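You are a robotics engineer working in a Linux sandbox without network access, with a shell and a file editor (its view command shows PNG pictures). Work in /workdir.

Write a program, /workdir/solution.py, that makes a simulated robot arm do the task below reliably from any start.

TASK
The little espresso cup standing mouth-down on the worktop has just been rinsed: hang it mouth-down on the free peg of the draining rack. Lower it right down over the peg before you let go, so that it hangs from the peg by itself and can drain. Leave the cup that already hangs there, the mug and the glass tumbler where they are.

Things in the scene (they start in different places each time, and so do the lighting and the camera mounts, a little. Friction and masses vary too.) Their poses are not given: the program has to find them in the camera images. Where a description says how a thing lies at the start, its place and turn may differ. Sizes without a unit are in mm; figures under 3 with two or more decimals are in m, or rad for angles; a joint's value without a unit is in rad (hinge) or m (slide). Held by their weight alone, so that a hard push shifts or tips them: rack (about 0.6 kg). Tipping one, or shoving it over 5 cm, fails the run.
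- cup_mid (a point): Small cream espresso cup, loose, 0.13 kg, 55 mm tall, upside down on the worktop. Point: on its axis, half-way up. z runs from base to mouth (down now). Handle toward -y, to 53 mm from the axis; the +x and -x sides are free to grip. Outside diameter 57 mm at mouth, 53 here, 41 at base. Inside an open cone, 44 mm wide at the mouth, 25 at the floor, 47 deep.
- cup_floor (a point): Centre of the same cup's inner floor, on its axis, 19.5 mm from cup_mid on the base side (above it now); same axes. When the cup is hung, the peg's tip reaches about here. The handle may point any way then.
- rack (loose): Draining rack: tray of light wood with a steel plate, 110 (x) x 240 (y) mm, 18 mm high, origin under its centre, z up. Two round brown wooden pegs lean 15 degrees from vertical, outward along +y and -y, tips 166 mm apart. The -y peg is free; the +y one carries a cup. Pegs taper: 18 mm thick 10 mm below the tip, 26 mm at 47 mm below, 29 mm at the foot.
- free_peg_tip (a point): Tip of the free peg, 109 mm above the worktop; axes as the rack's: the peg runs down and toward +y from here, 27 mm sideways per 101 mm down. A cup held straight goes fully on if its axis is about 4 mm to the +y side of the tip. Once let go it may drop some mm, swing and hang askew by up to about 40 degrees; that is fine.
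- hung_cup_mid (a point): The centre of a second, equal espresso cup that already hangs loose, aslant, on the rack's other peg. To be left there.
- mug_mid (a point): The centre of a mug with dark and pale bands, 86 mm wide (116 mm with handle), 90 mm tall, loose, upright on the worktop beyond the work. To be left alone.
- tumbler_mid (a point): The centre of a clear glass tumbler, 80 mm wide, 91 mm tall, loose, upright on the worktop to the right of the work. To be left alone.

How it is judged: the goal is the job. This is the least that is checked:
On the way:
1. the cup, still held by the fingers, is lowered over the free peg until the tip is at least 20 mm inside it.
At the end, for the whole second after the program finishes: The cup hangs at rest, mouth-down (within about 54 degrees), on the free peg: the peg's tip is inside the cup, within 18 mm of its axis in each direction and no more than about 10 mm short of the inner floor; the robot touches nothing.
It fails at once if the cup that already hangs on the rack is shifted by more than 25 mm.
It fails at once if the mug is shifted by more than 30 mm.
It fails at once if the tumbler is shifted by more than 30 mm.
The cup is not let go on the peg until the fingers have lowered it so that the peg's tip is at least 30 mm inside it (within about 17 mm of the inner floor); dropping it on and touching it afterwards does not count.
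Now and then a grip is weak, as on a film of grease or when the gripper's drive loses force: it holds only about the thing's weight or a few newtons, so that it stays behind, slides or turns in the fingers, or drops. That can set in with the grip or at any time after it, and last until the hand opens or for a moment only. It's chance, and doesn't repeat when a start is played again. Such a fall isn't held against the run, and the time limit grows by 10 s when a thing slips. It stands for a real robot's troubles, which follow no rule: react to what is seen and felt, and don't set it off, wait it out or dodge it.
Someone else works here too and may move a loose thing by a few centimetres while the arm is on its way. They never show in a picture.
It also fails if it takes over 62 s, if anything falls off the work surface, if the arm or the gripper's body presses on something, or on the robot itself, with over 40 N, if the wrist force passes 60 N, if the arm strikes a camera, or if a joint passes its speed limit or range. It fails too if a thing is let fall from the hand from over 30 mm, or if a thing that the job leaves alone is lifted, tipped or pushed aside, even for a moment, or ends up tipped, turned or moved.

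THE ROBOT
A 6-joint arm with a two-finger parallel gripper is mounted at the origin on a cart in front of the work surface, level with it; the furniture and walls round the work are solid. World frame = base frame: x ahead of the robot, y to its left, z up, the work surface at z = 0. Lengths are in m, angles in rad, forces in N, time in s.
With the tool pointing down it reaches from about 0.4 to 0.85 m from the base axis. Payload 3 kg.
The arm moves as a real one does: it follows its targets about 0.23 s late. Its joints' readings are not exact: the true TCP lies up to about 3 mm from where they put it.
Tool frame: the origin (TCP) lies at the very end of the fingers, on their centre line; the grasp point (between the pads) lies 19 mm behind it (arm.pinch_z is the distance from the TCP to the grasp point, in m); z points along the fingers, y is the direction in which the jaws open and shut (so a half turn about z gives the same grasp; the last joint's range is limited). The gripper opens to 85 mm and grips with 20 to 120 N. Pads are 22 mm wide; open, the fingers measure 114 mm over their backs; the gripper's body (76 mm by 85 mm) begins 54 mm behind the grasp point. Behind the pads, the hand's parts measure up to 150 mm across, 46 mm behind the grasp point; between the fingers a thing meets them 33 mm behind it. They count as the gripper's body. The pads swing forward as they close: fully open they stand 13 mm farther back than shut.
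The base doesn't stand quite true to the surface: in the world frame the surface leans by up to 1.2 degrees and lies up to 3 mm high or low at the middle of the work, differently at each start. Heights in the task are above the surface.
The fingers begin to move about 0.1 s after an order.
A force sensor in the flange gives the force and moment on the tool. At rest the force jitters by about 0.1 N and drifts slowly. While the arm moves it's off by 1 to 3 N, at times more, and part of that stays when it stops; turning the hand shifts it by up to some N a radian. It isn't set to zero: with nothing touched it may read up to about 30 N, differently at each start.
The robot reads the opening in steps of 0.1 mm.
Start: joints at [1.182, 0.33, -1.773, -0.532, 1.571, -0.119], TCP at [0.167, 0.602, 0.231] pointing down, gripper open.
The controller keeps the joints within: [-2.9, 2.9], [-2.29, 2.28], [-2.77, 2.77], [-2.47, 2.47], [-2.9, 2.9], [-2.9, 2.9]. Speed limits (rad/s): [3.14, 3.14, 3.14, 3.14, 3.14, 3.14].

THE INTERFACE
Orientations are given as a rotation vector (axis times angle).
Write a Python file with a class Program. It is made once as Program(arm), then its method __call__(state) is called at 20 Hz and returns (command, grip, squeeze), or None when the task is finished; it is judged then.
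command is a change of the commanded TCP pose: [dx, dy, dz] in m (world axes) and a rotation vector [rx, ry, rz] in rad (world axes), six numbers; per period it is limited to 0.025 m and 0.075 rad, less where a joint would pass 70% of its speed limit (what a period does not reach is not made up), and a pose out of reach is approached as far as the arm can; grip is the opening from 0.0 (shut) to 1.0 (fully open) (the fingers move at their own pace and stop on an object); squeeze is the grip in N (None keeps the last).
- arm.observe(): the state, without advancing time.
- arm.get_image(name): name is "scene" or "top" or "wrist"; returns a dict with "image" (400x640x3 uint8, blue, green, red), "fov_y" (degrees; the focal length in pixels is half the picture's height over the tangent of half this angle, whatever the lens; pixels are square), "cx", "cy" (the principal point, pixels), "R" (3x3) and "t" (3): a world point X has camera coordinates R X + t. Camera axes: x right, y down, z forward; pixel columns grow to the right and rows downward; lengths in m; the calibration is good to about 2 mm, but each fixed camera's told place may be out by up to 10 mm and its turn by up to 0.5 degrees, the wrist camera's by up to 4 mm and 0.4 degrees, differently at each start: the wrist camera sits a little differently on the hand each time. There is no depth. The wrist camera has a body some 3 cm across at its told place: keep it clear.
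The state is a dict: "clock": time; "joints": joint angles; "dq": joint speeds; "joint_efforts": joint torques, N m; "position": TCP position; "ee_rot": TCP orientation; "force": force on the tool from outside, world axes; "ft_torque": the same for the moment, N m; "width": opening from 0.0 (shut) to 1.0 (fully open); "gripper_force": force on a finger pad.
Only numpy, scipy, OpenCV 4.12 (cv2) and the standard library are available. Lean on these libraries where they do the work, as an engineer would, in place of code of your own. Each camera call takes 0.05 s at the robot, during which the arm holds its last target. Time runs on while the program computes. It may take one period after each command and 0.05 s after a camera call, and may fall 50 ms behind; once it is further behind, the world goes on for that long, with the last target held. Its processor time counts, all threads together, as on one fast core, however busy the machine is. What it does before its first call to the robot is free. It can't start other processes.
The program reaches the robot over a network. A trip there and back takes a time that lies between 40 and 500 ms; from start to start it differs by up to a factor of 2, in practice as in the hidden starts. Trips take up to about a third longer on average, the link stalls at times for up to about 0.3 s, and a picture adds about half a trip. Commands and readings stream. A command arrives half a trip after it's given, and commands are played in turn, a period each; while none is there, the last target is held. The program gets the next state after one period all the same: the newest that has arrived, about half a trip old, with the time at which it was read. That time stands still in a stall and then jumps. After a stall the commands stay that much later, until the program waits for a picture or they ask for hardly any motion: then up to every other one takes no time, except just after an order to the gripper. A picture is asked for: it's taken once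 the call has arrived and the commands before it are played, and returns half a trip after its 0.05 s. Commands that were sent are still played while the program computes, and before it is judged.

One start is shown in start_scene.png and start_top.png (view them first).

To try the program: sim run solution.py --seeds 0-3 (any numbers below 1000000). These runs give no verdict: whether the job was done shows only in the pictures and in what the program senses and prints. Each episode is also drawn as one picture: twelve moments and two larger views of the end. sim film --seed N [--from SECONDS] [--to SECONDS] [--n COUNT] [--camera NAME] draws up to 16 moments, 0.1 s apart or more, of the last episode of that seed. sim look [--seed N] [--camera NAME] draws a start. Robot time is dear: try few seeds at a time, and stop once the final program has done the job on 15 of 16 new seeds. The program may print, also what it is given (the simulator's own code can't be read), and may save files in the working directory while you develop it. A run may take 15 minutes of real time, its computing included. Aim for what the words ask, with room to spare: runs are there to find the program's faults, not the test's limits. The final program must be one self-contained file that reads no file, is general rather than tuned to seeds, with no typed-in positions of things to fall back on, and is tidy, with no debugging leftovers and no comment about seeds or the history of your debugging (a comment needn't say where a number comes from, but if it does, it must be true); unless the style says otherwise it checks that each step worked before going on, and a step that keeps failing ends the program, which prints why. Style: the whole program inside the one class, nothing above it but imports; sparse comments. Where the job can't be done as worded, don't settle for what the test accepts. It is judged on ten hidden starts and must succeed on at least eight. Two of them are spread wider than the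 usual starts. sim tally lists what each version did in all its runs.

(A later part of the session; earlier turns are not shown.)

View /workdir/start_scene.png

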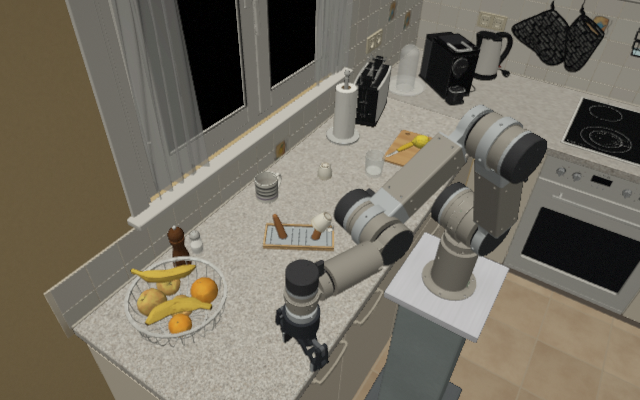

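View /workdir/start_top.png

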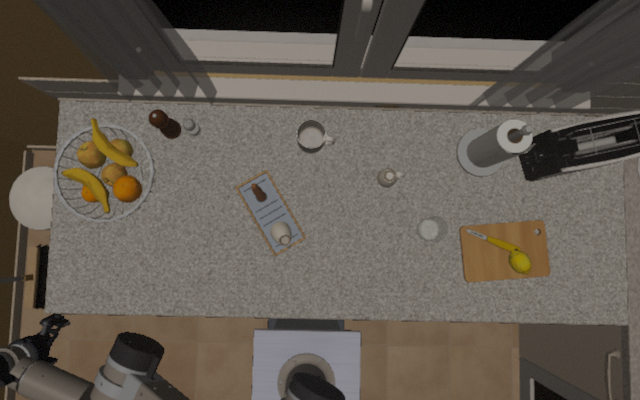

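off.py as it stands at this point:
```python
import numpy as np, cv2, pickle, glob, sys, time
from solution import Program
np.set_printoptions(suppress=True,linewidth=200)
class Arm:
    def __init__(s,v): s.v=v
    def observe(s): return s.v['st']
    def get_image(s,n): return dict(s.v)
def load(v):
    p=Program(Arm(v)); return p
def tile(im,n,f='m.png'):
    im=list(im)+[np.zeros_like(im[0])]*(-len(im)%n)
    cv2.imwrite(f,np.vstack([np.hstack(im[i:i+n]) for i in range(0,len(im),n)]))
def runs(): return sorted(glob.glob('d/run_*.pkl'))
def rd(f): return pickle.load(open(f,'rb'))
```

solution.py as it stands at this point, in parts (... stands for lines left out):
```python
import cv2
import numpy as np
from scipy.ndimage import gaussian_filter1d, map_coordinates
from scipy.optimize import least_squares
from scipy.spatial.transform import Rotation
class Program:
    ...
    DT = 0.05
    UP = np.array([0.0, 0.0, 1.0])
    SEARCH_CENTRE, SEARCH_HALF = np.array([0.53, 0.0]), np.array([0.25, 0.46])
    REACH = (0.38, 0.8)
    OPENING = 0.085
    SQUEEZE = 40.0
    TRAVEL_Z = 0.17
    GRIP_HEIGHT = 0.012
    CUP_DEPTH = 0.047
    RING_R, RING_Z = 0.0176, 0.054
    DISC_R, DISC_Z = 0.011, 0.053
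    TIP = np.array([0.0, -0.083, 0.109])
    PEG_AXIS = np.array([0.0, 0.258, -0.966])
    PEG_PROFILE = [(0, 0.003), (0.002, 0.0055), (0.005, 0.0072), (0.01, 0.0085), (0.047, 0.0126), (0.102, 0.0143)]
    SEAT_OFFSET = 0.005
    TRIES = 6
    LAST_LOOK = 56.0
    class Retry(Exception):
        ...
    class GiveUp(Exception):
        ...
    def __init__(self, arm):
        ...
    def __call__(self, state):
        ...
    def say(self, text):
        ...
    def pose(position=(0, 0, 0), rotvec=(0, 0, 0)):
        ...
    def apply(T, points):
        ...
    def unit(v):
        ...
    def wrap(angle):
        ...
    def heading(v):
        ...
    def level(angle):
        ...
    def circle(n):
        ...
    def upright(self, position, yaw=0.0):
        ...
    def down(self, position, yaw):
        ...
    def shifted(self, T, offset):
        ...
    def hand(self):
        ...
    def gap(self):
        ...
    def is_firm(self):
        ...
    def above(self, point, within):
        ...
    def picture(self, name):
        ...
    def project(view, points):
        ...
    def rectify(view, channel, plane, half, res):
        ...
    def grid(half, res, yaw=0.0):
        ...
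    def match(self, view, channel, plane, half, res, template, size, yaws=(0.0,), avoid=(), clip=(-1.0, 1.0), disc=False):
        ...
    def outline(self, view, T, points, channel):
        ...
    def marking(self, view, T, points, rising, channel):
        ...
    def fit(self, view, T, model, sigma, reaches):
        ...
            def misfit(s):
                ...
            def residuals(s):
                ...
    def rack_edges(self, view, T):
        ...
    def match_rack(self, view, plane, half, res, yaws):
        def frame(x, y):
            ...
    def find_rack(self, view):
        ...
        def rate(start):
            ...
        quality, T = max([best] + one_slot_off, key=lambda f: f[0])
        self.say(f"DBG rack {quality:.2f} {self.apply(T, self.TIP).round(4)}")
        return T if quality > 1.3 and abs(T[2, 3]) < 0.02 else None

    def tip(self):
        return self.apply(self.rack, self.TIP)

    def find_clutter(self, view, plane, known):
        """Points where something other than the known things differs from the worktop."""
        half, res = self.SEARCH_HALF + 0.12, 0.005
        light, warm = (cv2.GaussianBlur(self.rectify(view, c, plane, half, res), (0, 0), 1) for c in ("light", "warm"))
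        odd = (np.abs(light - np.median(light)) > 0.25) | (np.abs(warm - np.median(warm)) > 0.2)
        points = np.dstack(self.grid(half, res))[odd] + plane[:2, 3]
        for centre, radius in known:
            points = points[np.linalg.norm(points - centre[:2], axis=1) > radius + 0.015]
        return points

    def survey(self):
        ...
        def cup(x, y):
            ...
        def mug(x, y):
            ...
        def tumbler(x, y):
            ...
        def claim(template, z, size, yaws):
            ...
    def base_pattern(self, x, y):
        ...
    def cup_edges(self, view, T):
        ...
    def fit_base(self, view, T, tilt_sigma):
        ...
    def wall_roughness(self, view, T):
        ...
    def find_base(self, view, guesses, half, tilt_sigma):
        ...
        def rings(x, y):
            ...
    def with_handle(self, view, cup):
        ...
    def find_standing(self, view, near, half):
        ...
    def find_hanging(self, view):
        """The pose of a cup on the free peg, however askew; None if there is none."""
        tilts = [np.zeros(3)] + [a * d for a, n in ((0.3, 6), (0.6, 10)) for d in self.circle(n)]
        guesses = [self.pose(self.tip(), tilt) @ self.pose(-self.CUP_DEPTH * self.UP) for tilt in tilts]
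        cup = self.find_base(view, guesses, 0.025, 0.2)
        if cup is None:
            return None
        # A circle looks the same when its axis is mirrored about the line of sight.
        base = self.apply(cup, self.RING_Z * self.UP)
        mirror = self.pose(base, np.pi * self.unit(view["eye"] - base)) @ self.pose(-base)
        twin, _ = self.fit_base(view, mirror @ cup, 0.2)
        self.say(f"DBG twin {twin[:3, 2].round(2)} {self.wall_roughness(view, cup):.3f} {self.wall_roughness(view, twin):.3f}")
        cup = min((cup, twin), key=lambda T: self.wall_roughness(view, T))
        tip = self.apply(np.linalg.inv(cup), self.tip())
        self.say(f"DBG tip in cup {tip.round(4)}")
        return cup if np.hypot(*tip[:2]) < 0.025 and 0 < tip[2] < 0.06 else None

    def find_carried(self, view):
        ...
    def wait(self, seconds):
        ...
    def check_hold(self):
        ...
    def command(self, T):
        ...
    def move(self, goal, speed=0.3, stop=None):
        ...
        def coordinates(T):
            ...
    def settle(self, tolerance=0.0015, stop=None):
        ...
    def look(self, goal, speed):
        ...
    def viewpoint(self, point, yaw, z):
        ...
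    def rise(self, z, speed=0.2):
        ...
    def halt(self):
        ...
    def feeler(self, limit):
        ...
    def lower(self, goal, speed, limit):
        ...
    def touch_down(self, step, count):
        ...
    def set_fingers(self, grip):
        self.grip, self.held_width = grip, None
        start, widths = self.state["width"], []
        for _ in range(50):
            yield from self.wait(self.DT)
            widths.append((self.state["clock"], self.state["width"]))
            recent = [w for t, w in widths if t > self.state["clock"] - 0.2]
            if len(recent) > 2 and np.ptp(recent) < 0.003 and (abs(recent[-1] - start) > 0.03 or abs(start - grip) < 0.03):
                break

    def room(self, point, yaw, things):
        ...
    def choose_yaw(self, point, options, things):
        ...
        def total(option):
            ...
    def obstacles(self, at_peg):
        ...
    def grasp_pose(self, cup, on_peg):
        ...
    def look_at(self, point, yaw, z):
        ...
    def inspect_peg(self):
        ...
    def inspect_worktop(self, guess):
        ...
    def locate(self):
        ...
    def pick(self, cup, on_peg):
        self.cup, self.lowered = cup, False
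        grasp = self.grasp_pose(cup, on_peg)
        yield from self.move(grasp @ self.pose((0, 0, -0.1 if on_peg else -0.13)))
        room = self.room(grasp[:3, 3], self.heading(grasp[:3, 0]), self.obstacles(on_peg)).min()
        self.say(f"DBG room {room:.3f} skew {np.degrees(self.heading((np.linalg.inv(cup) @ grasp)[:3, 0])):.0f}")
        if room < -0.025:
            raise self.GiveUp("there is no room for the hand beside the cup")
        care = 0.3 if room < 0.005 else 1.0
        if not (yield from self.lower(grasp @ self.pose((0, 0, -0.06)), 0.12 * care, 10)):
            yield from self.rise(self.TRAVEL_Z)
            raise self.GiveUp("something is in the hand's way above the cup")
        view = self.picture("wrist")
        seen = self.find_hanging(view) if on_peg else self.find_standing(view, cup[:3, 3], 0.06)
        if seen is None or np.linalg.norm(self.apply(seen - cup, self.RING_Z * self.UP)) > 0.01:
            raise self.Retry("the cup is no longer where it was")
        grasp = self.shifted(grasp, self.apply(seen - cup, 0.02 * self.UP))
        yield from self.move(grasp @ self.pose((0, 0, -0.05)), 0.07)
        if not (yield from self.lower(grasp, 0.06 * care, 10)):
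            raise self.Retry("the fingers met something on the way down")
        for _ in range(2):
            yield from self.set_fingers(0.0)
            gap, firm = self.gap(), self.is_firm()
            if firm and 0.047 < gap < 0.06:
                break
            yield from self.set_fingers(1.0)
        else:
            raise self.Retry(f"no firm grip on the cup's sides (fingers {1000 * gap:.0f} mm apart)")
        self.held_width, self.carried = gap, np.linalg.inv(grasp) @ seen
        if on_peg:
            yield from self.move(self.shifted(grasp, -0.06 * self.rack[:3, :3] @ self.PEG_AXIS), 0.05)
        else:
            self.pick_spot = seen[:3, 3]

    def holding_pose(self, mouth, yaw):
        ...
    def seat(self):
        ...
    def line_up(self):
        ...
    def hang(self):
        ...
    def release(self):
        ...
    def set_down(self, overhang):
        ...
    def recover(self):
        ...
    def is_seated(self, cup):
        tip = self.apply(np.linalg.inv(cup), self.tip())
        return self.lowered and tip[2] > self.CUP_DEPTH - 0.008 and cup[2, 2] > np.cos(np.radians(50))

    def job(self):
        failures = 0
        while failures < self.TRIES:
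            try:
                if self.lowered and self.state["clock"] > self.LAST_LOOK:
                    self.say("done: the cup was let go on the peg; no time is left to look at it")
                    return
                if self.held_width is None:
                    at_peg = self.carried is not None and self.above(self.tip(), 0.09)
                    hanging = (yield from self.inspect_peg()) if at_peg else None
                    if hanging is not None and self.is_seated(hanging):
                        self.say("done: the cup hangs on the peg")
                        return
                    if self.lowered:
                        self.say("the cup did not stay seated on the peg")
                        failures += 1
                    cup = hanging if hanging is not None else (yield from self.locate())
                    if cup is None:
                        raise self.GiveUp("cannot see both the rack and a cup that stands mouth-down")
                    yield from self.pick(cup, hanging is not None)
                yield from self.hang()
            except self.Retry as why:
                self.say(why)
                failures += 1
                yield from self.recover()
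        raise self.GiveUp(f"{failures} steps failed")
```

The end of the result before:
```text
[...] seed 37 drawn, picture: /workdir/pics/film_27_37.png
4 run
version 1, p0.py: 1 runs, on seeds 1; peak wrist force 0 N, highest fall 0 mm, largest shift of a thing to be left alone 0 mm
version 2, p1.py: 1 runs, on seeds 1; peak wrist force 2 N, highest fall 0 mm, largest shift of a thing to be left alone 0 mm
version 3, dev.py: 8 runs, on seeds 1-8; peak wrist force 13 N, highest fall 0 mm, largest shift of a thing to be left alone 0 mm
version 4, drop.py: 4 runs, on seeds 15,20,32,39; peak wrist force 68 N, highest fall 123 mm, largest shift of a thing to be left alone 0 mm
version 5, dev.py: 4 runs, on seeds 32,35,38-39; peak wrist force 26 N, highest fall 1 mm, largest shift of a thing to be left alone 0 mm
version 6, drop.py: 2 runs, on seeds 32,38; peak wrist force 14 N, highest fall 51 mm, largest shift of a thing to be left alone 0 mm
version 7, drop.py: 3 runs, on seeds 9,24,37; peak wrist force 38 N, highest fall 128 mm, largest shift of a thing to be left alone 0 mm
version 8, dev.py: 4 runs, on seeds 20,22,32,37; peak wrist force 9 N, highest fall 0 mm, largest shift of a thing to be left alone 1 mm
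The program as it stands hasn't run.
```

```bash
cd /workdir; sim film --seed 37 --from 25.2 --to 30.2 --n 16 --camera wrist; sim film --seed 37 --from 6 --to 12 --n 12 --camera wrist
```

```text
picture: /workdir/pics/part_0_37.png
picture: /workdir/pics/part_1_37.png
```

View /workdir/pics/part_0_37.png

View /workdir/pics/part_1_37.png

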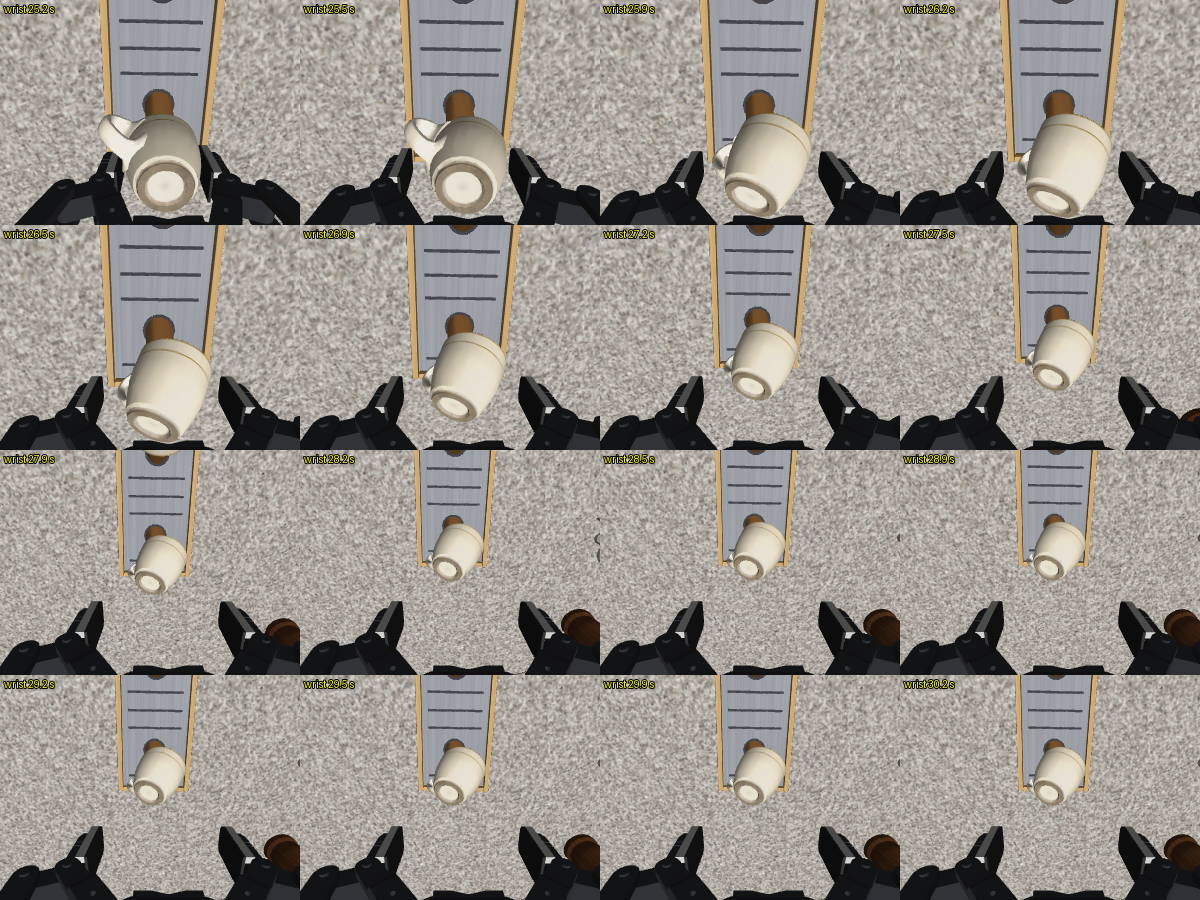

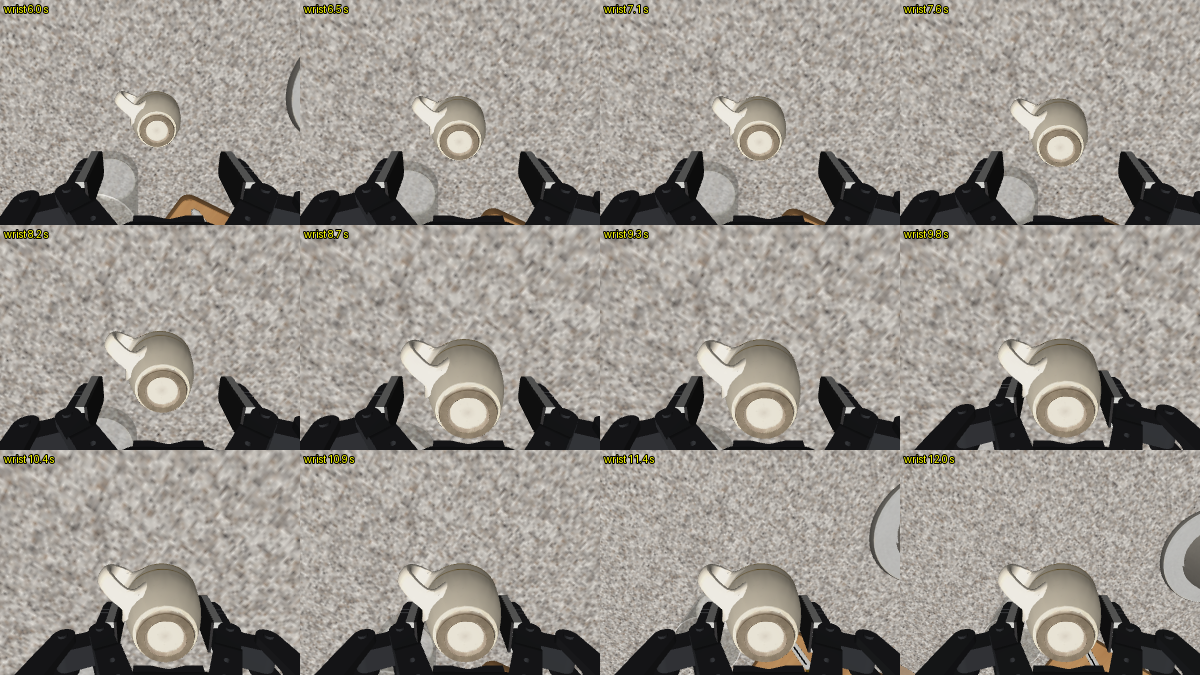

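```bash
cd /workdir; cp solution.py solution_dbg.py; python3 - <<'E'
import re
s=open('solution.py').read()
def rep(a,b):
    global s
    assert s.count(a)==1,a
    s=s.replace(a,b)
s=re.sub(r'.*DBG.*\n','',s)
rep('''        start, widths = self.state["width"], []
''','''        start, widths = self.state["width"], {}
''')
rep('''            widths.append((self.state["clock"], self.state["width"]))
            recent = [w for t, w in widths if t > self.state["clock"] - 0.2]
            if len(recent) > 2 and np.ptp(recent) < 0.003 and (abs(recent[-1] - start) > 0.03 or abs(start - grip) < 0.03):
                break
''','''            widths[self.state["clock"]] = self.state["width"]
            recent = list(widths.values())[-4:]
            obeyed = abs(recent[-1] - start) > 0.03 or abs(start - grip) < 0.03
            if obeyed and len(recent) == 4 and np.ptp(recent) < 0.003:
                break
''')
rep('''        yield from self.move(grasp @ self.pose((0, 0, -0.1 if on_peg else -0.13)))
''','')
rep('''        if not (yield from self.lower(grasp @ self.pose((0, 0, -0.06)), 0.12 * care, 10)):
            yield from self.rise(self.TRAVEL_Z)
            raise self.GiveUp("something is in the hand's way above the cup")
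''','''        yield from self.move(grasp @ self.pose((0, 0, -0.1 if on_peg else -0.13)))
        yield from self.settle(0.015)
        if not (yield from self.lower(grasp @ self.pose((0, 0, -0.06)), 0.12 * care, 12)):
            yield from self.rise(self.TRAVEL_Z)
            raise (self.GiveUp if room < 0.02 else self.Retry)("something is in the hand's way above the cup")
''')
rep('''        care = 0.3 if room < 0.005 else 1.0
''','''        pace = 0.3 if room < 0.005 else 1.0
''')
s=s.replace("* care,","* pace,")
rep('''                        self.say("done: the cup hangs on the peg")
''','''                        self.say(f"done: the cup hangs on the peg, the tip {1000 * self.tip_in(hanging)[2]:.0f} mm inside, "
                                 f"{np.degrees(np.arccos(hanging[2, 2])):.0f} degrees askew")
''')
rep('''        tip = self.apply(np.linalg.inv(cup), self.tip())
        return self.lowered and tip[2] >''','''        return self.lowered and self.tip_in(cup)[2] >''')
rep("        tip = self.apply(np.linalg.inv(cup), self.tip())\n","        tip = self.tip_in(cup)\n")
rep('''    def find_clutter''','''    def tip_in(self, cup):
        return self.apply(np.linalg.inv(cup), self.tip())

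    def find_clutter''')
open('solution.py','w').write(s)
E
cat solution.py; awk 'length>120{print FNR": "length}' solution.py
```

```bash
cd /workdir; cat > t12.py <<'E'
# detection under harsher exposure and tint than was seen
from off import *
rng=np.random.default_rng(1); ims,_=rd('d/p1.pkl')
def pert(im): return np.clip(im*rng.choice([.5,1.6])*rng.uniform(.85,1.15,3)+rng.normal(0,2,im.shape),0,255).astype(np.uint8)
bad=0
for sd in range(1,41):
    im=cv2.imread(f'tops/{sd}.png'); r=[]
    for x in (im,pert(im)):
        p=load(dict(ims[0],image=x)); c=p.survey(); r.append(np.r_[c[0][:2,3],p.tip()[:2],p.bystanders[0][0][:2],p.bystanders[2][0][:2]])
    if abs(r[0]-r[1]).max()>.01: print('top',sd,(r[0]-r[1]).round(3))
n=0
for f in runs():
    v=rd(f)[0]
    for w in v[1:5]:
        if w['name']!='wrist': continue
        r=[]
        for x in (w['image'],pert(w['image'])):
            p=load(dict(w,image=x)); p.rack=w['rack']; p.carried=w['carried']; view=p.picture('wrist')
            try:
                if .61<w['st']['width']<.64 and p.above(p.tip(),.1): p.find_carried(view); r.append(np.r_[p.carried[:3,3],p.apply(p.find_rack(view),p.TIP)])
                elif w is v[1]:
                    c=p.with_handle(view,p.find_standing(view,v[2]['cup'][:3,3],.11)); r.append(np.r_[c[:3,3],c[:2,0]*.015])
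            except Exception as e: r.append(np.array([9.]))
        if r:
            n+=1
            if abs(r[0]-r[1]).max()>.002: print(f,(r[0]-r[1]).round(4))
print(n,'wrist pictures')
E
python3 t12.py
```

```text
import cv2
import numpy as np
from scipy.ndimage import gaussian_filter1d, map_coordinates
from scipy.optimize import least_squares
from scipy.spatial.transform import Rotation


class Program:
    """Hangs the espresso cup mouth-down on the free peg of the draining rack.

    Poses are 4x4 matrices. The cup's frame has its origin in the middle of the
    mouth, z toward the base and x toward the handle.
    """

    DT = 0.05
    UP = np.array([0.0, 0.0, 1.0])
    SEARCH_CENTRE, SEARCH_HALF = np.array([0.53, 0.0]), np.array([0.25, 0.46])
    REACH = (0.38, 0.8)
    OPENING = 0.085
    SQUEEZE = 40.0
    TRAVEL_Z = 0.17
    GRIP_HEIGHT = 0.012
    CUP_DEPTH = 0.047
    RING_R, RING_Z = 0.0176, 0.054
    DISC_R, DISC_Z = 0.011, 0.053
    TIP = np.array([0.0, -0.083, 0.109])
    PEG_AXIS = np.array([0.0, 0.258, -0.966])
    PEG_PROFILE = [(0, 0.003), (0.002, 0.0055), (0.005, 0.0072), (0.01, 0.0085), (0.047, 0.0126), (0.102, 0.0143)]
    SEAT_OFFSET = 0.005
    TRIES = 6
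    LAST_LOOK = 56.0

    class Retry(Exception):
        """A step did not work; the job is taken up again from where things are."""

    class GiveUp(Exception):
        """Going on would be of no use or would do harm."""

    def __init__(self, arm):
        self.arm = arm
        self.state = arm.observe()
        self.home = self.target = self.hand()
        self.grip = 1.0
        self.rack = self.cup = self.bystanders = self.clutter = None
        self.pick_spot = self.carried = self.held_width = None
        self.lowered = False
        self.steps = self.job()

    def __call__(self, state):
        self.state = state
        try:
            command = next(self.steps, None)
        except self.GiveUp as why:
            self.say(f"giving up: {why}")
            return None
        return None if command is None else (command, self.grip, self.SQUEEZE)

    def say(self, text):
        print(f"{self.state['clock']:5.1f} s: {text}")

    # Geometry

    @staticmethod
    def pose(position=(0, 0, 0), rotvec=(0, 0, 0)):
        T = np.eye(4)
        T[:3, :3] = Rotation.from_rotvec(rotvec).as_matrix()
        T[:3, 3] = position
        return T

    @staticmethod
    def apply(T, points):
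        return np.asarray(points) @ T[:3, :3].T + T[:3, 3]

    @staticmethod
    def unit(v):
        return v / (np.linalg.norm(v, axis=-1, keepdims=True) + 1e-12)

    @staticmethod
    def wrap(angle):
        return (angle + np.pi) % (2 * np.pi) - np.pi

    @staticmethod
    def heading(v):
        return np.arctan2(v[1], v[0])

    @staticmethod
    def level(angle):
        return np.array([np.cos(angle), np.sin(angle), 0.0])

    @staticmethod
    def circle(n):
        a = np.linspace(0, 2 * np.pi, n, endpoint=False)
        return np.c_[np.cos(a), np.sin(a), np.zeros(n)]

    def upright(self, position, yaw=0.0):
        return self.pose(position, self.UP * yaw)

    def down(self, position, yaw):
        return self.upright(position, yaw) @ self.pose(rotvec=(np.pi, 0, 0))

    def shifted(self, T, offset):
        return self.pose(offset) @ T

    def hand(self):
        return self.pose(self.state["position"], self.state["ee_rot"])

    def gap(self):
        return self.state["width"] * self.OPENING

    def is_firm(self):
        return self.state["gripper_force"] > 0.5 * self.SQUEEZE

    def above(self, point, within):
        return np.linalg.norm(self.target[:2, 3] - point[:2]) < within

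    # Pictures

    def picture(self, name):
        view = self.arm.get_image(name)
        self.state = self.arm.observe()
        f = view["image"].shape[0] / 2 / np.tan(np.radians(view["fov_y"]) / 2)
        K = np.array([[f, 0, view["cx"]], [0, f, view["cy"]], [0, 0, 1]])
        log = np.log(view["image"].astype(np.float32) + 6)
        view.update(P=K @ np.c_[view["R"], view["t"]], eye=-view["R"].T @ view["t"], hand=self.hand())
        for key, channel in (("light", log.mean(2)), ("warm", log[..., 2] - log[..., 0])):
            view[key] = channel - np.median(channel)
        return view

    @staticmethod
    def project(view, points):
        q = points @ view["P"][:, :3].T + view["P"][:, 3]
        return q[..., :2] / q[..., 2:]

    @staticmethod
    def rectify(view, channel, plane, half, res):
        """Resamples a channel on the xy plane of a pose, with its origin in the middle."""
        nx, ny = np.round(np.broadcast_to(half, 2) / res).astype(int)
        H = view["P"] @ plane @ np.array([[res, 0, -nx * res], [0, res, -ny * res], [0, 0, 0], [0, 0, 1]])
        return cv2.warpPerspective(view[channel], H, (2 * nx + 1, 2 * ny + 1),
                                   flags=cv2.INTER_LINEAR | cv2.WARP_INVERSE_MAP)

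    @staticmethod
    def grid(half, res, yaw=0.0):
        nx, ny = np.round(np.broadcast_to(half, 2) / res).astype(int)
        x, y = np.meshgrid(np.arange(-nx, nx + 1) * res, np.arange(-ny, ny + 1) * res)
        return x * np.cos(yaw) + y * np.sin(yaw), y * np.cos(yaw) - x * np.sin(yaw)

    def match(self, view, channel, plane, half, res, template, size, yaws=(0.0,), avoid=(), clip=(-1.0, 1.0), disc=False):
        """Best normalised correlation of template(x, y) on a plane: (score, pose)."""
        x, y = self.grid(half, res)
        pad = round(size / res) * res
        flat = np.clip(self.rectify(view, channel, plane, np.array([x.max(), y.max()]) + pad, res), *clip)
        spots = self.apply(plane, np.dstack([x, y, 0 * x]))
        n = round(size / res)
        mean, square = (cv2.blur(m, (2 * n + 1,) * 2)[n:-n, n:-n] for m in (flat, flat * flat))
        banned = square - mean * mean < 0.02 ** 2
        for centre, radius in avoid:
            banned |= np.linalg.norm(spots[..., :2] - centre[:2], axis=2) < radius
        window = (np.hypot(*self.grid(size, res)) < size).astype(np.uint8) if disc else None
        best = (-1.0, plane)
        for yaw in yaws:
            pattern = cv2.GaussianBlur(template(*self.grid(size, res, yaw)).astype(np.float32), (0, 0), 0.8)
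            score = cv2.matchTemplate(flat, pattern, cv2.TM_CCOEFF_NORMED, mask=window)
            score[banned | ~(np.abs(score) < 0.99)] = -1
            i = np.unravel_index(score.argmax(), score.shape)
            if score[i] > best[0]:
                best = (float(score[i]), plane @ self.upright((x[i], y[i], 0), yaw))
        return best

    def outline(self, view, T, points, channel):
        """Edge samples on the silhouette of a convex body that is higher in the channel than its ground."""
        px = self.project(view, self.apply(T, points))
        a = cv2.convexHull(px.astype(np.float32), returnPoints=False)[:, 0]
        b = np.roll(a, -1)
        side = px[b] - px[a]
        run = np.r_[0, np.cumsum(np.linalg.norm(side, axis=1))]
        at = np.arange(0, run[-1], max(4.0, run[-1] / 150))
        i = np.searchsorted(run, at, "right") - 1
        w = ((at - run[i]) / np.diff(run)[i])[:, None]
        return points[a[i]] * (1 - w) + points[b[i]] * w, self.unit(np.c_[-side[i, 1], side[i, 0]]), channel

    def marking(self, view, T, points, rising, channel):
        """Edge samples on a line in a model's xy plane; the channel rises along the given directions."""
        px = self.project(view, self.apply(T, points))
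        along = self.project(view, self.apply(T, points + 1e-4 * np.cross(self.UP, rising))) - px
        across = self.project(view, self.apply(T, points + 1e-4 * rising)) - px
        normal = self.unit(np.c_[along[:, 1], -along[:, 0]])
        return points, normal * np.sign((normal * across).sum(1))[:, None], channel

    def fit(self, view, T, model, sigma, reaches):
        """Pulls a model's edges onto the picture's: (pose, share of each edge group that was found)."""
        step = np.zeros(6)
        for reach in reaches:
            now = T @ self.pose(step[:3], step[3:])
            offsets = np.arange(-reach, reach + 0.1, 0.25)
            rows = []
            for group, (points, normals, channel) in enumerate(model(view, now)):
                px = self.project(view, self.apply(now, points))
                line = px[:, None] + normals[:, None] * offsets[:, None]
                values = map_coordinates(view[channel], [line[..., 1], line[..., 0]], order=1, mode="nearest")
                slope = 4 * gaussian_filter1d(values, 3, axis=1, order=1, mode="nearest")
                inside = ((px > 2) & (px < np.array(view[channel].shape[::-1]) - 3)).all(1)
                edge = px + normals * offsets[slope.argmax(1)][:, None]
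                rows.append(np.c_[points, normals, edge, slope.max(1) > 0.035, np.full(len(px), group)][inside])
            rows = np.vstack(rows)
            seen = rows[:, 7] > 0

            def misfit(s):
                px = self.project(view, self.apply(T @ self.pose(s[:3], s[3:]), rows[:, :3]))
                return ((px - rows[:, 5:7]) * rows[:, 3:5]).sum(1) * seen

            def residuals(s):
                scale = max(reach / 4, 0.5)
                r = misfit(s) / scale
                return np.r_[np.sign(r) * np.sqrt(np.log1p(r * r)), s / sigma]

            step = least_squares(residuals, step, x_scale=[1e-3] * 3 + [1e-2] * 3, max_nfev=12).x
        good = seen & (np.abs(misfit(step)) < 1.0)
        shares = [good[rows[:, 8] == g].sum() / max((rows[:, 8] == g).sum(), 10) for g in range(group + 1)]
        return T @ self.pose(step[:3], step[3:]), np.array(shares)

    # The rack

    def rack_edges(self, view, T):
        tray = np.array([[x, y, z] for x in (-0.055, 0.055) for y in (-0.12, 0.12) for z in (0.001, 0.015)])
        across = self.circle(48) @ np.array([[1, 0, 0], np.cross([1, 0, 0], self.PEG_AXIS), [0, 0, 0]])
        peg = np.vstack([self.TIP + d * self.PEG_AXIS + r * across for d, r in self.PEG_PROFILE])
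        slots = np.array([[x, y + 0.0016 * side, 0.008, 0, side, 0] for y in (-0.096, -0.024, 0, 0.024, 0.096)
                          for side in (-1, 1) for x in np.linspace(-0.035, 0.035, 12)])
        return [self.outline(view, T, tray, "warm"), self.outline(view, T, peg, "warm"),
                self.marking(view, T, slots[:, :3], slots[:, 3:], "light")]

    def match_rack(self, view, plane, half, res, yaws):
        def frame(x, y):
            d = np.maximum(abs(x) - 0.052, abs(y) - 0.117)
            return (abs(d) < 0.0035) - 0.35 * (abs(d) < 0.01)

        top = self.pose((0, 0, 0.015))
        score, T = self.match(view, "warm", plane @ top, half, res, frame, 0.14, yaws, clip=(0.0, 0.35))
        return score, T @ np.linalg.inv(top)

    def find_rack(self, view):
        """The rack's pose in a wrist picture, near where it was last seen; None if not seen."""
        plane = self.upright(self.rack[:3, 3], self.heading(self.rack[:3, 0]))
        _, matched = self.match_rack(view, plane, 0.07, 0.002, np.radians(np.arange(-30, 31, 2)))

        def rate(start):
            T, shares = self.fit(view, start, self.rack_edges, [0.01] * 3 + [0.004, 0.004, 0.1], (10, 6, 4, 2, 2))
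            # Less evidence is needed that the rack is still in place than that it has been moved.
            unmoved = np.linalg.norm(self.apply(T, self.TIP) - self.tip()) < 0.003
            return shares.sum() + 0.5 * unmoved, T

        best = max(rate(self.rack), rate(matched), key=lambda f: f[0])
        one_slot_off = [rate(best[1] @ self.pose((0, y, 0))) for y in (-0.024, 0.024)]
        quality, T = max([best] + one_slot_off, key=lambda f: f[0])
        return T if quality > 1.3 and abs(T[2, 3]) < 0.02 else None

    def tip(self):
        return self.apply(self.rack, self.TIP)

    def tip_in(self, cup):
        return self.apply(np.linalg.inv(cup), self.tip())

    def find_clutter(self, view, plane, known):
        """Points where something other than the known things differs from the worktop."""
        half, res = self.SEARCH_HALF + 0.12, 0.005
        light, warm = (cv2.GaussianBlur(self.rectify(view, c, plane, half, res), (0, 0), 1) for c in ("light", "warm"))
        odd = (np.abs(light - np.median(light)) > 0.25) | (np.abs(warm - np.median(warm)) > 0.2)
        points = np.dstack(self.grid(half, res))[odd] + plane[:2, 3]
        for centre, radius in known:
            points = points[np.linalg.norm(points - centre[:2], axis=1) > radius + 0.015]
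        return points

    def survey(self):
        """Notes the rough places of things from the top camera; returns likely poses of the cup."""
        view = self.picture("top")
        table = self.pose(np.r_[self.SEARCH_CENTRE, 0])
        score, rack = self.match_rack(view, table, self.SEARCH_HALF, 0.003, np.radians(np.arange(0, 180, 3)))
        ends = [rack, rack @ self.upright((0, 0, 0), np.pi)]
        pegs = [end @ self.pose(self.TIP + 0.04 * self.PEG_AXIS) for end in ends]
        brown = [(self.rectify(view, "warm", p, 0.009, 0.003) - self.rectify(view, "light", p, 0.009, 0.003)).mean()
                 for p in pegs]
        self.rack = ends[int(np.argmax(brown))]

        def cup(x, y):
            r = np.hypot(x, y)
            return (self.base_pattern(x, y) - 0.3 * ((r > 0.022) & (r < 0.028))
                    + 0.9 * ((x > 0.028) & (x < 0.05) & (abs(y) < 0.006)))

        def mug(x, y):
            r = np.hypot(x, y)
            handle = (x > 0.042) & (x < 0.07) & (abs(y) < 0.008)
            return np.where(handle, 0.8, 0.6 * (r < 0.03) - ((r > 0.035) & (r < 0.044)))

        def tumbler(x, y):
            return 1.3 * (np.hypot(x, y) < 0.031) - 0.3 * (np.hypot(x, y) < 0.042)

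        taken = [(self.apply(self.rack, (0, y, 0)), 0.075) for y in (-0.08, 0, 0.08)]
        turns = np.radians(np.arange(0, 360, 15))

        def claim(template, z, size, yaws):
            quality, T = self.match(view, "light", self.shifted(table, z * self.UP), self.SEARCH_HALF, 0.0025,
                                    template, size, yaws, taken)
            taken.append((T[:3, 3], size))
            return quality, self.shifted(T, -z * self.UP)

        _, mug_pose = claim(mug, 0.055, 0.078, turns)
        cups = [claim(cup, self.DISC_Z, 0.06, turns)]
        _, tumbler_pose = claim(tumbler, 0.02, 0.055, [0.0])
        self.bystanders = [(mug_pose[:3, 3], 0.043), (self.apply(mug_pose, (0.06, 0, 0)), 0.014),
                           (tumbler_pose[:3, 3], 0.042)]
        self.clutter = self.find_clutter(view, self.shifted(table, 0.06 * self.UP), taken)
        cups.append(claim(cup, self.DISC_Z, 0.06, turns))
        return [T for quality, T in cups if quality > 0.25] if score > 0.25 else []

    # The cup

    def base_pattern(self, x, y):
        r = np.hypot(x, y)
        return (r < self.DISC_R) - 0.6 * ((r > self.DISC_R) & (r < self.RING_R))

    def cup_edges(self, view, T):
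        out = self.circle(60)
        return [self.marking(view, T, out * self.DISC_R + self.DISC_Z * self.UP, -out, "light"),
                self.marking(view, T, out * self.RING_R + self.RING_Z * self.UP, out, "light")]

    def fit_base(self, view, T, tilt_sigma):
        sigma = [0.01] * 3 + [tilt_sigma] * 2 + [1e-3]
        fits = [self.fit(view, T, self.cup_edges, sigma, reaches) for reaches in ((2, 2, 2), (4, 3, 2, 2))]
< truncated lines 330-446 >
... or tick > 20 and np.abs(self.state["dq"]).max() < 0.01:
                break
            yield from self.wait(self.DT)
        return True

    def look(self, goal, speed):
        yield from self.move(goal, speed)
        yield from self.settle(0.003)
        return self.picture("wrist")

    def viewpoint(self, point, yaw, z):
        """A free place within reach from which the wrist camera looks down on a point, past the hand."""
        for back in (0.05, 0.03, 0.015, 0.0):
            xy = point[:2] - back * self.level(yaw)[:2]
            if self.room(xy, yaw, [(self.clutter, 0.035)]).min() > 0:
                break
        return np.r_[self.unit(xy) * np.clip(np.linalg.norm(xy), *self.REACH), z]

    def rise(self, z, speed=0.2):
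        if self.target[2, 3] < z:
            yield from self.move(self.shifted(self.target, (z - self.target[2, 3]) * self.UP), speed)

    def halt(self):
        """Stops; on the way down, takes back the travel that was still to come."""
        ahead = self.hand()[2, 3] + 0.003 - self.target[2, 3]
        if ahead > 0.003:
            for _ in range(3):
                yield self.command(self.shifted(self.target, min(ahead / 3, 0.02) * self.UP))
        yield from self.settle()

    def feeler(self, limit):
        rest = self.state["force"].copy()
        return lambda: np.linalg.norm(self.state["force"] - rest) > limit

    def lower(self, goal, speed, limit):
        """Moves to a pose; False if the force changed by more than the limit on the way."""
        touched = self.feeler(limit)
        if (yield from self.move(goal, speed, touched)) and (yield from self.settle(stop=touched)):
            return True
        yield from self.halt()
        return False

    def touch_down(self, step, count):
        """Steps down until the load meets something; False if it does not."""
        touched = self.feeler(3)
        for _ in range(count):
            yield from self.move(self.shifted(self.target, -step * self.UP))
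            if not (yield from self.settle(0.6 * step, touched)):
                return True
            yield from self.wait(0.15)
            if touched():
                return True
        return False

    def set_fingers(self, grip):
        self.grip, self.held_width = grip, None
        start, widths = self.state["width"], {}
        for _ in range(50):
            yield from self.wait(self.DT)
            widths[self.state["clock"]] = self.state["width"]
            recent = list(widths.values())[-4:]
            obeyed = abs(recent[-1] - start) > 0.03 or abs(start - grip) < 0.03
            if obeyed and len(recent) == 4 and np.ptp(recent) < 0.003:
                break

    def room(self, point, yaw, things):
        """The gaps between the open hand, seen from above, and things given as (centres, radius)."""
        jaws = self.level(yaw + np.pi / 2)[:2]
        gaps = []
        for centres, radius in things:
            d = np.atleast_2d(centres)[:, :2] - point[:2]
            d = d - np.outer(np.clip(d @ jaws, -0.058, 0.058), jaws)
            gaps.append(np.linalg.norm(d, axis=1).min(initial=1.0) - 0.02 - radius)
        return np.array(gaps)

    def choose_yaw(self, point, options, things):
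        """The cheapest of (yaw, cost) once room for the hand and camera and the wrist's range are counted."""
        present = self.wrap(self.heading(self.target[:3, 0]) - self.heading(self.target[:3, 3]))

        def total(option):
            yaw, cost = option
            twist = self.wrap(yaw - self.heading(point))
            cramped = np.maximum(0, 0.03 - self.room(point, yaw, things)).sum()
            camera = (point + 0.085 * self.level(yaw))[:2]
            exposed = max(0, 0.07 - np.linalg.norm(self.clutter - camera, axis=1).min(initial=1.0))
            return cost + 100 * cramped + 40 * exposed + 0.1 * abs(twist - present) + 50 * max(0, abs(twist) - 2.6)

        return min(options, key=total)[0]

    def obstacles(self, at_peg):
        things = self.bystanders + [(self.clutter, 0.02), (self.apply(self.rack, (0, 0.085, 0)), 0.045)]
        return things if at_peg else things + [(self.apply(self.rack, (0, -0.075, 0)), 0.02)]

    # The job

    def grasp_pose(self, cup, on_peg):
        handle = self.heading(cup[:3, 0])
        options = [(handle + side + skew, cost + abs(skew) + 3 * max(0, abs(skew) - 0.7))
                   for side, cost in ((np.pi, 0), (0, 0.3)) for skew in np.radians(np.arange(-55, 56, 5))]
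        yaw = self.choose_yaw(cup[:3, 3], options, self.obstacles(on_peg))
        return cup @ self.down(self.GRIP_HEIGHT * self.UP, yaw - handle)

    def look_at(self, point, yaw, z):
        """A wrist picture from nearly straight above a point."""
        yield from self.rise(self.TRAVEL_Z)
        return (yield from self.look(self.down(self.viewpoint(point, yaw, z), yaw), 0.4))

    def inspect_peg(self):
        """Looks at the free peg with the hand empty, once more if in doubt: the cup on it, or None."""
        yaw = self.heading(self.target[:3, 0])
        for point, z in ((self.tip() + 0.04 * self.level(yaw), self.TRAVEL_Z), (self.tip(), self.TRAVEL_Z + 0.02)):
            view = yield from self.look_at(point, yaw, z)
            rack = self.find_rack(view)
            self.rack = self.rack if rack is None else rack
            cup = self.find_hanging(view)
            if cup is not None and self.is_seated(cup):
                break
        return None if cup is None else self.with_handle(view, cup)

    def inspect_worktop(self, guess):
        """Looks where the cup may stand: its pose, or None."""
        yaw = self.heading(self.grasp_pose(guess, False)[:3, 0])
        view = yield from self.look_at(guess[:3, 3], yaw, self.TRAVEL_Z)
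        cup = self.find_standing(view, guess[:3, 3], 0.11)
        return None if cup is None else self.with_handle(view, cup)

    def locate(self):
        """Looks for a cup that is not on the peg: where it was last, then over the whole worktop."""
        if self.cup is not None:
            cup = yield from self.inspect_worktop(self.cup)
            if cup is not None:
                return cup
            yield from self.move(self.home, 0.4)
            yield from self.settle(0.02)
        for guess in self.survey():
            cup = yield from self.inspect_worktop(guess)
            if cup is not None:
                return cup
        return None

    def pick(self, cup, on_peg):
        self.cup, self.lowered = cup, False
        grasp = self.grasp_pose(cup, on_peg)
        room = self.room(grasp[:3, 3], self.heading(grasp[:3, 0]), self.obstacles(on_peg)).min()
        if room < -0.025:
            raise self.GiveUp("there is no room for the hand beside the cup")
        pace = 0.3 if room < 0.005 else 1.0
        yield from self.move(grasp @ self.pose((0, 0, -0.1 if on_peg else -0.13)))
        yield from self.settle(0.015)
        if not (yield from self.lower(grasp @ self.pose((0, 0, -0.06)), 0.12 * pace, 12)):
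            yield from self.rise(self.TRAVEL_Z)
            raise (self.GiveUp if room < 0.02 else self.Retry)("something is in the hand's way above the cup")
        view = self.picture("wrist")
        seen = self.find_hanging(view) if on_peg else self.find_standing(view, cup[:3, 3], 0.06)
        if seen is None or np.linalg.norm(self.apply(seen - cup, self.RING_Z * self.UP)) > 0.01:
            raise self.Retry("the cup is no longer where it was")
        grasp = self.shifted(grasp, self.apply(seen - cup, 0.02 * self.UP))
        yield from self.move(grasp @ self.pose((0, 0, -0.05)), 0.07)
        if not (yield from self.lower(grasp, 0.06 * pace, 10)):
            raise self.Retry("the fingers met something on the way down")
        for _ in range(2):
            yield from self.set_fingers(0.0)
            gap, firm = self.gap(), self.is_firm()
            if firm and 0.047 < gap < 0.06:
                break
            yield from self.set_fingers(1.0)
        else:
            raise self.Retry(f"no firm grip on the cup's sides (fingers {1000 * gap:.0f} mm apart)")
        self.held_width, self.carried = gap, np.linalg.inv(grasp) @ seen
        if on_peg:
            yield from self.move(self.shifted(grasp, -0.06 * self.rack[:3, :3] @ self.PEG_AXIS), 0.05)
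        else:
            self.pick_spot = seen[:3, 3]

    def holding_pose(self, mouth, yaw):
        """The hand's pose that has the held cup straight, with its mouth at a point."""
        hand = self.down((0, 0, 0), yaw)
        axis = hand[:3, :3] @ self.carried[:3, 2]
        hand = self.pose(rotvec=Rotation.align_vectors(self.UP, axis)[0].as_rotvec()) @ hand
        return self.shifted(hand, mouth - self.apply(hand, self.carried[:3, 3]))

    def seat(self):
        """Where the mouth of a straight cup is when it is fully down on the peg."""
        return self.apply(self.rack, self.TIP + (0, self.SEAT_OFFSET, -self.CUP_DEPTH))

    def line_up(self):
        """Brings the cup over the peg, until a picture shows both in line; returns the hand's yaw."""
        height = self.TRAVEL_Z - self.GRIP_HEIGHT
        yield from self.rise(height + self.carried[2, 3], 0.15)
        along = self.heading(self.rack[:3, 1])
        options = [(along + side + skew, cost + 0.5 * abs(skew)) for side, cost in ((0, 0), (np.pi, 0.1))
                   for skew in np.radians(np.arange(-90, 91, 10))]
        yaw = self.choose_yaw(self.tip(), options, self.obstacles(True))
        aside = self.viewpoint(self.tip(), yaw, height)
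        view = yield from self.look(self.holding_pose(aside, yaw), 0.15)
        for _ in range(4):
            self.find_carried(view)
            rack = self.find_rack(view)
            if rack is None:
                aside = aside + 0.04 * self.UP
                yield from self.rise(self.TRAVEL_Z)
                view = yield from self.look(self.holding_pose(aside, yaw), 0.15)
                continue
            self.rack = rack
            cup = view["hand"] @ self.carried
            if np.linalg.norm(cup[:2, 3] - self.seat()[:2]) < 0.004 and cup[2, 2] > 0.99:
                return yaw
            view = yield from self.look(self.holding_pose(self.seat() + (self.CUP_DEPTH + 0.015) * self.UP, yaw), 0.1)
        raise self.Retry("could not line the cup up with the peg")

    def hang(self):
        yaw = yield from self.line_up()
        seat = self.holding_pose(self.seat(), yaw)
        yield from self.move(self.holding_pose(self.seat() + (self.CUP_DEPTH + 0.008) * self.UP, yaw), 0.05)
        clear = yield from self.lower(seat, 0.028, 7)
        self.lowered = self.hand()[2, 3] - seat[2, 3] < 0.008
        if not self.lowered:
            raise self.Retry("the cup caught on the peg")
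        if clear and not (yield from self.touch_down(0.0015, 6)):
            self.lowered = False
            raise self.Retry("the peg was not felt inside the cup")
        yield from self.release()

    def release(self):
        yield from self.set_fingers(1.0)
        yield from self.wait(0.3)
        yield from self.move(self.target @ self.pose((0, 0, -0.055)), 0.08)

    def set_down(self, overhang):
        """Puts the cup back where it was picked up; it reaches at most `overhang` below the fingertips."""
        self.held_width = None
        if not self.above(self.pick_spot, 0.02):
            yield from self.rise(self.TRAVEL_Z - self.GRIP_HEIGHT + overhang, 0.1)
            yield from self.move(self.down(np.r_[self.pick_spot[:2], self.target[2, 3]], self.heading(self.target[:3, 0])), 0.15)
        if self.gap() > 0.004:
            yield from self.move(self.shifted(self.target, min(0, self.pick_spot[2] + overhang - self.target[2, 3]) * self.UP), 0.1)
            yield from self.settle()
            yield from self.lower(self.shifted(self.target, (self.pick_spot[2] + 0.01 - self.target[2, 3]) * self.UP), 0.008, 4)
        self.cup = self.upright(self.pick_spot)

    def recover(self):
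        """After a failed step: keeps a cup that is still well held, and otherwise frees the hand."""
        if self.held_width is not None:
            self.held_width = None
            mouth = self.apply(self.hand(), self.carried[:3, 3])
            self.cup = self.upright(np.r_[mouth[:2], self.pick_spot[2]])
            yield from self.halt()
            yield from self.wait(0.2)
            mouth = self.apply(self.hand(), self.carried[:3, 3])
            if self.gap() > 0.004 and mouth[2] > self.pick_spot[2] + 0.006 and not self.lowered:
                try:
                    self.find_carried(self.picture("wrist"))
                except self.Retry as why:
                    self.say(why)
                    on_peg = self.above(self.seat(), 0.015) and mouth[2] < self.tip()[2]
                    if self.gap() > 0.004 and not on_peg:
                        yield from self.set_down(0.065)
                else:
                    if self.is_firm() or not self.above(self.pick_spot, 0.1):
                        self.held_width = self.gap()
                        return
                    self.say("the grip is weak: setting the cup down")
                    yield from self.set_down(self.carried[2, 3] + 0.005)
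        yield from self.release()

    def is_seated(self, cup):
        return self.lowered and self.tip_in(cup)[2] > self.CUP_DEPTH - 0.008 and cup[2, 2] > np.cos(np.radians(50))

    def job(self):
        failures = 0
        while failures < self.TRIES:
            try:
                if self.lowered and self.state["clock"] > self.LAST_LOOK:
                    self.say("done: the cup was let go on the peg; no time is left to look at it")
                    return
                if self.held_width is None:
                    at_peg = self.carried is not None and self.above(self.tip(), 0.09)
                    hanging = (yield from self.inspect_peg()) if at_peg else None
                    if hanging is not None and self.is_seated(hanging):
                        self.say(f"done: the cup hangs on the peg, the tip {1000 * self.tip_in(hanging)[2]:.0f} mm inside, "
                                 f"{np.degrees(np.arccos(hanging[2, 2])):.0f} degrees askew")
                        return
                    if self.lowered:
                        self.say("the cup did not stay seated on the peg")
                        failures += 1
                    cup = hanging if hanging is not None else (yield from self.locate())
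                    if cup is None:
                        raise self.GiveUp("cannot see both the rack and a cup that stands mouth-down")
                    yield from self.pick(cup, hanging is not None)
                yield from self.hang()
            except self.Retry as why:
                self.say(why)
                failures += 1
                yield from self.recover()
        raise self.GiveUp(f"{failures} steps failed")
148: 122
334: 121
361: 128
679: 129
681: 132
683: 128
725: 124
```

```text
48 wrist pictures
```

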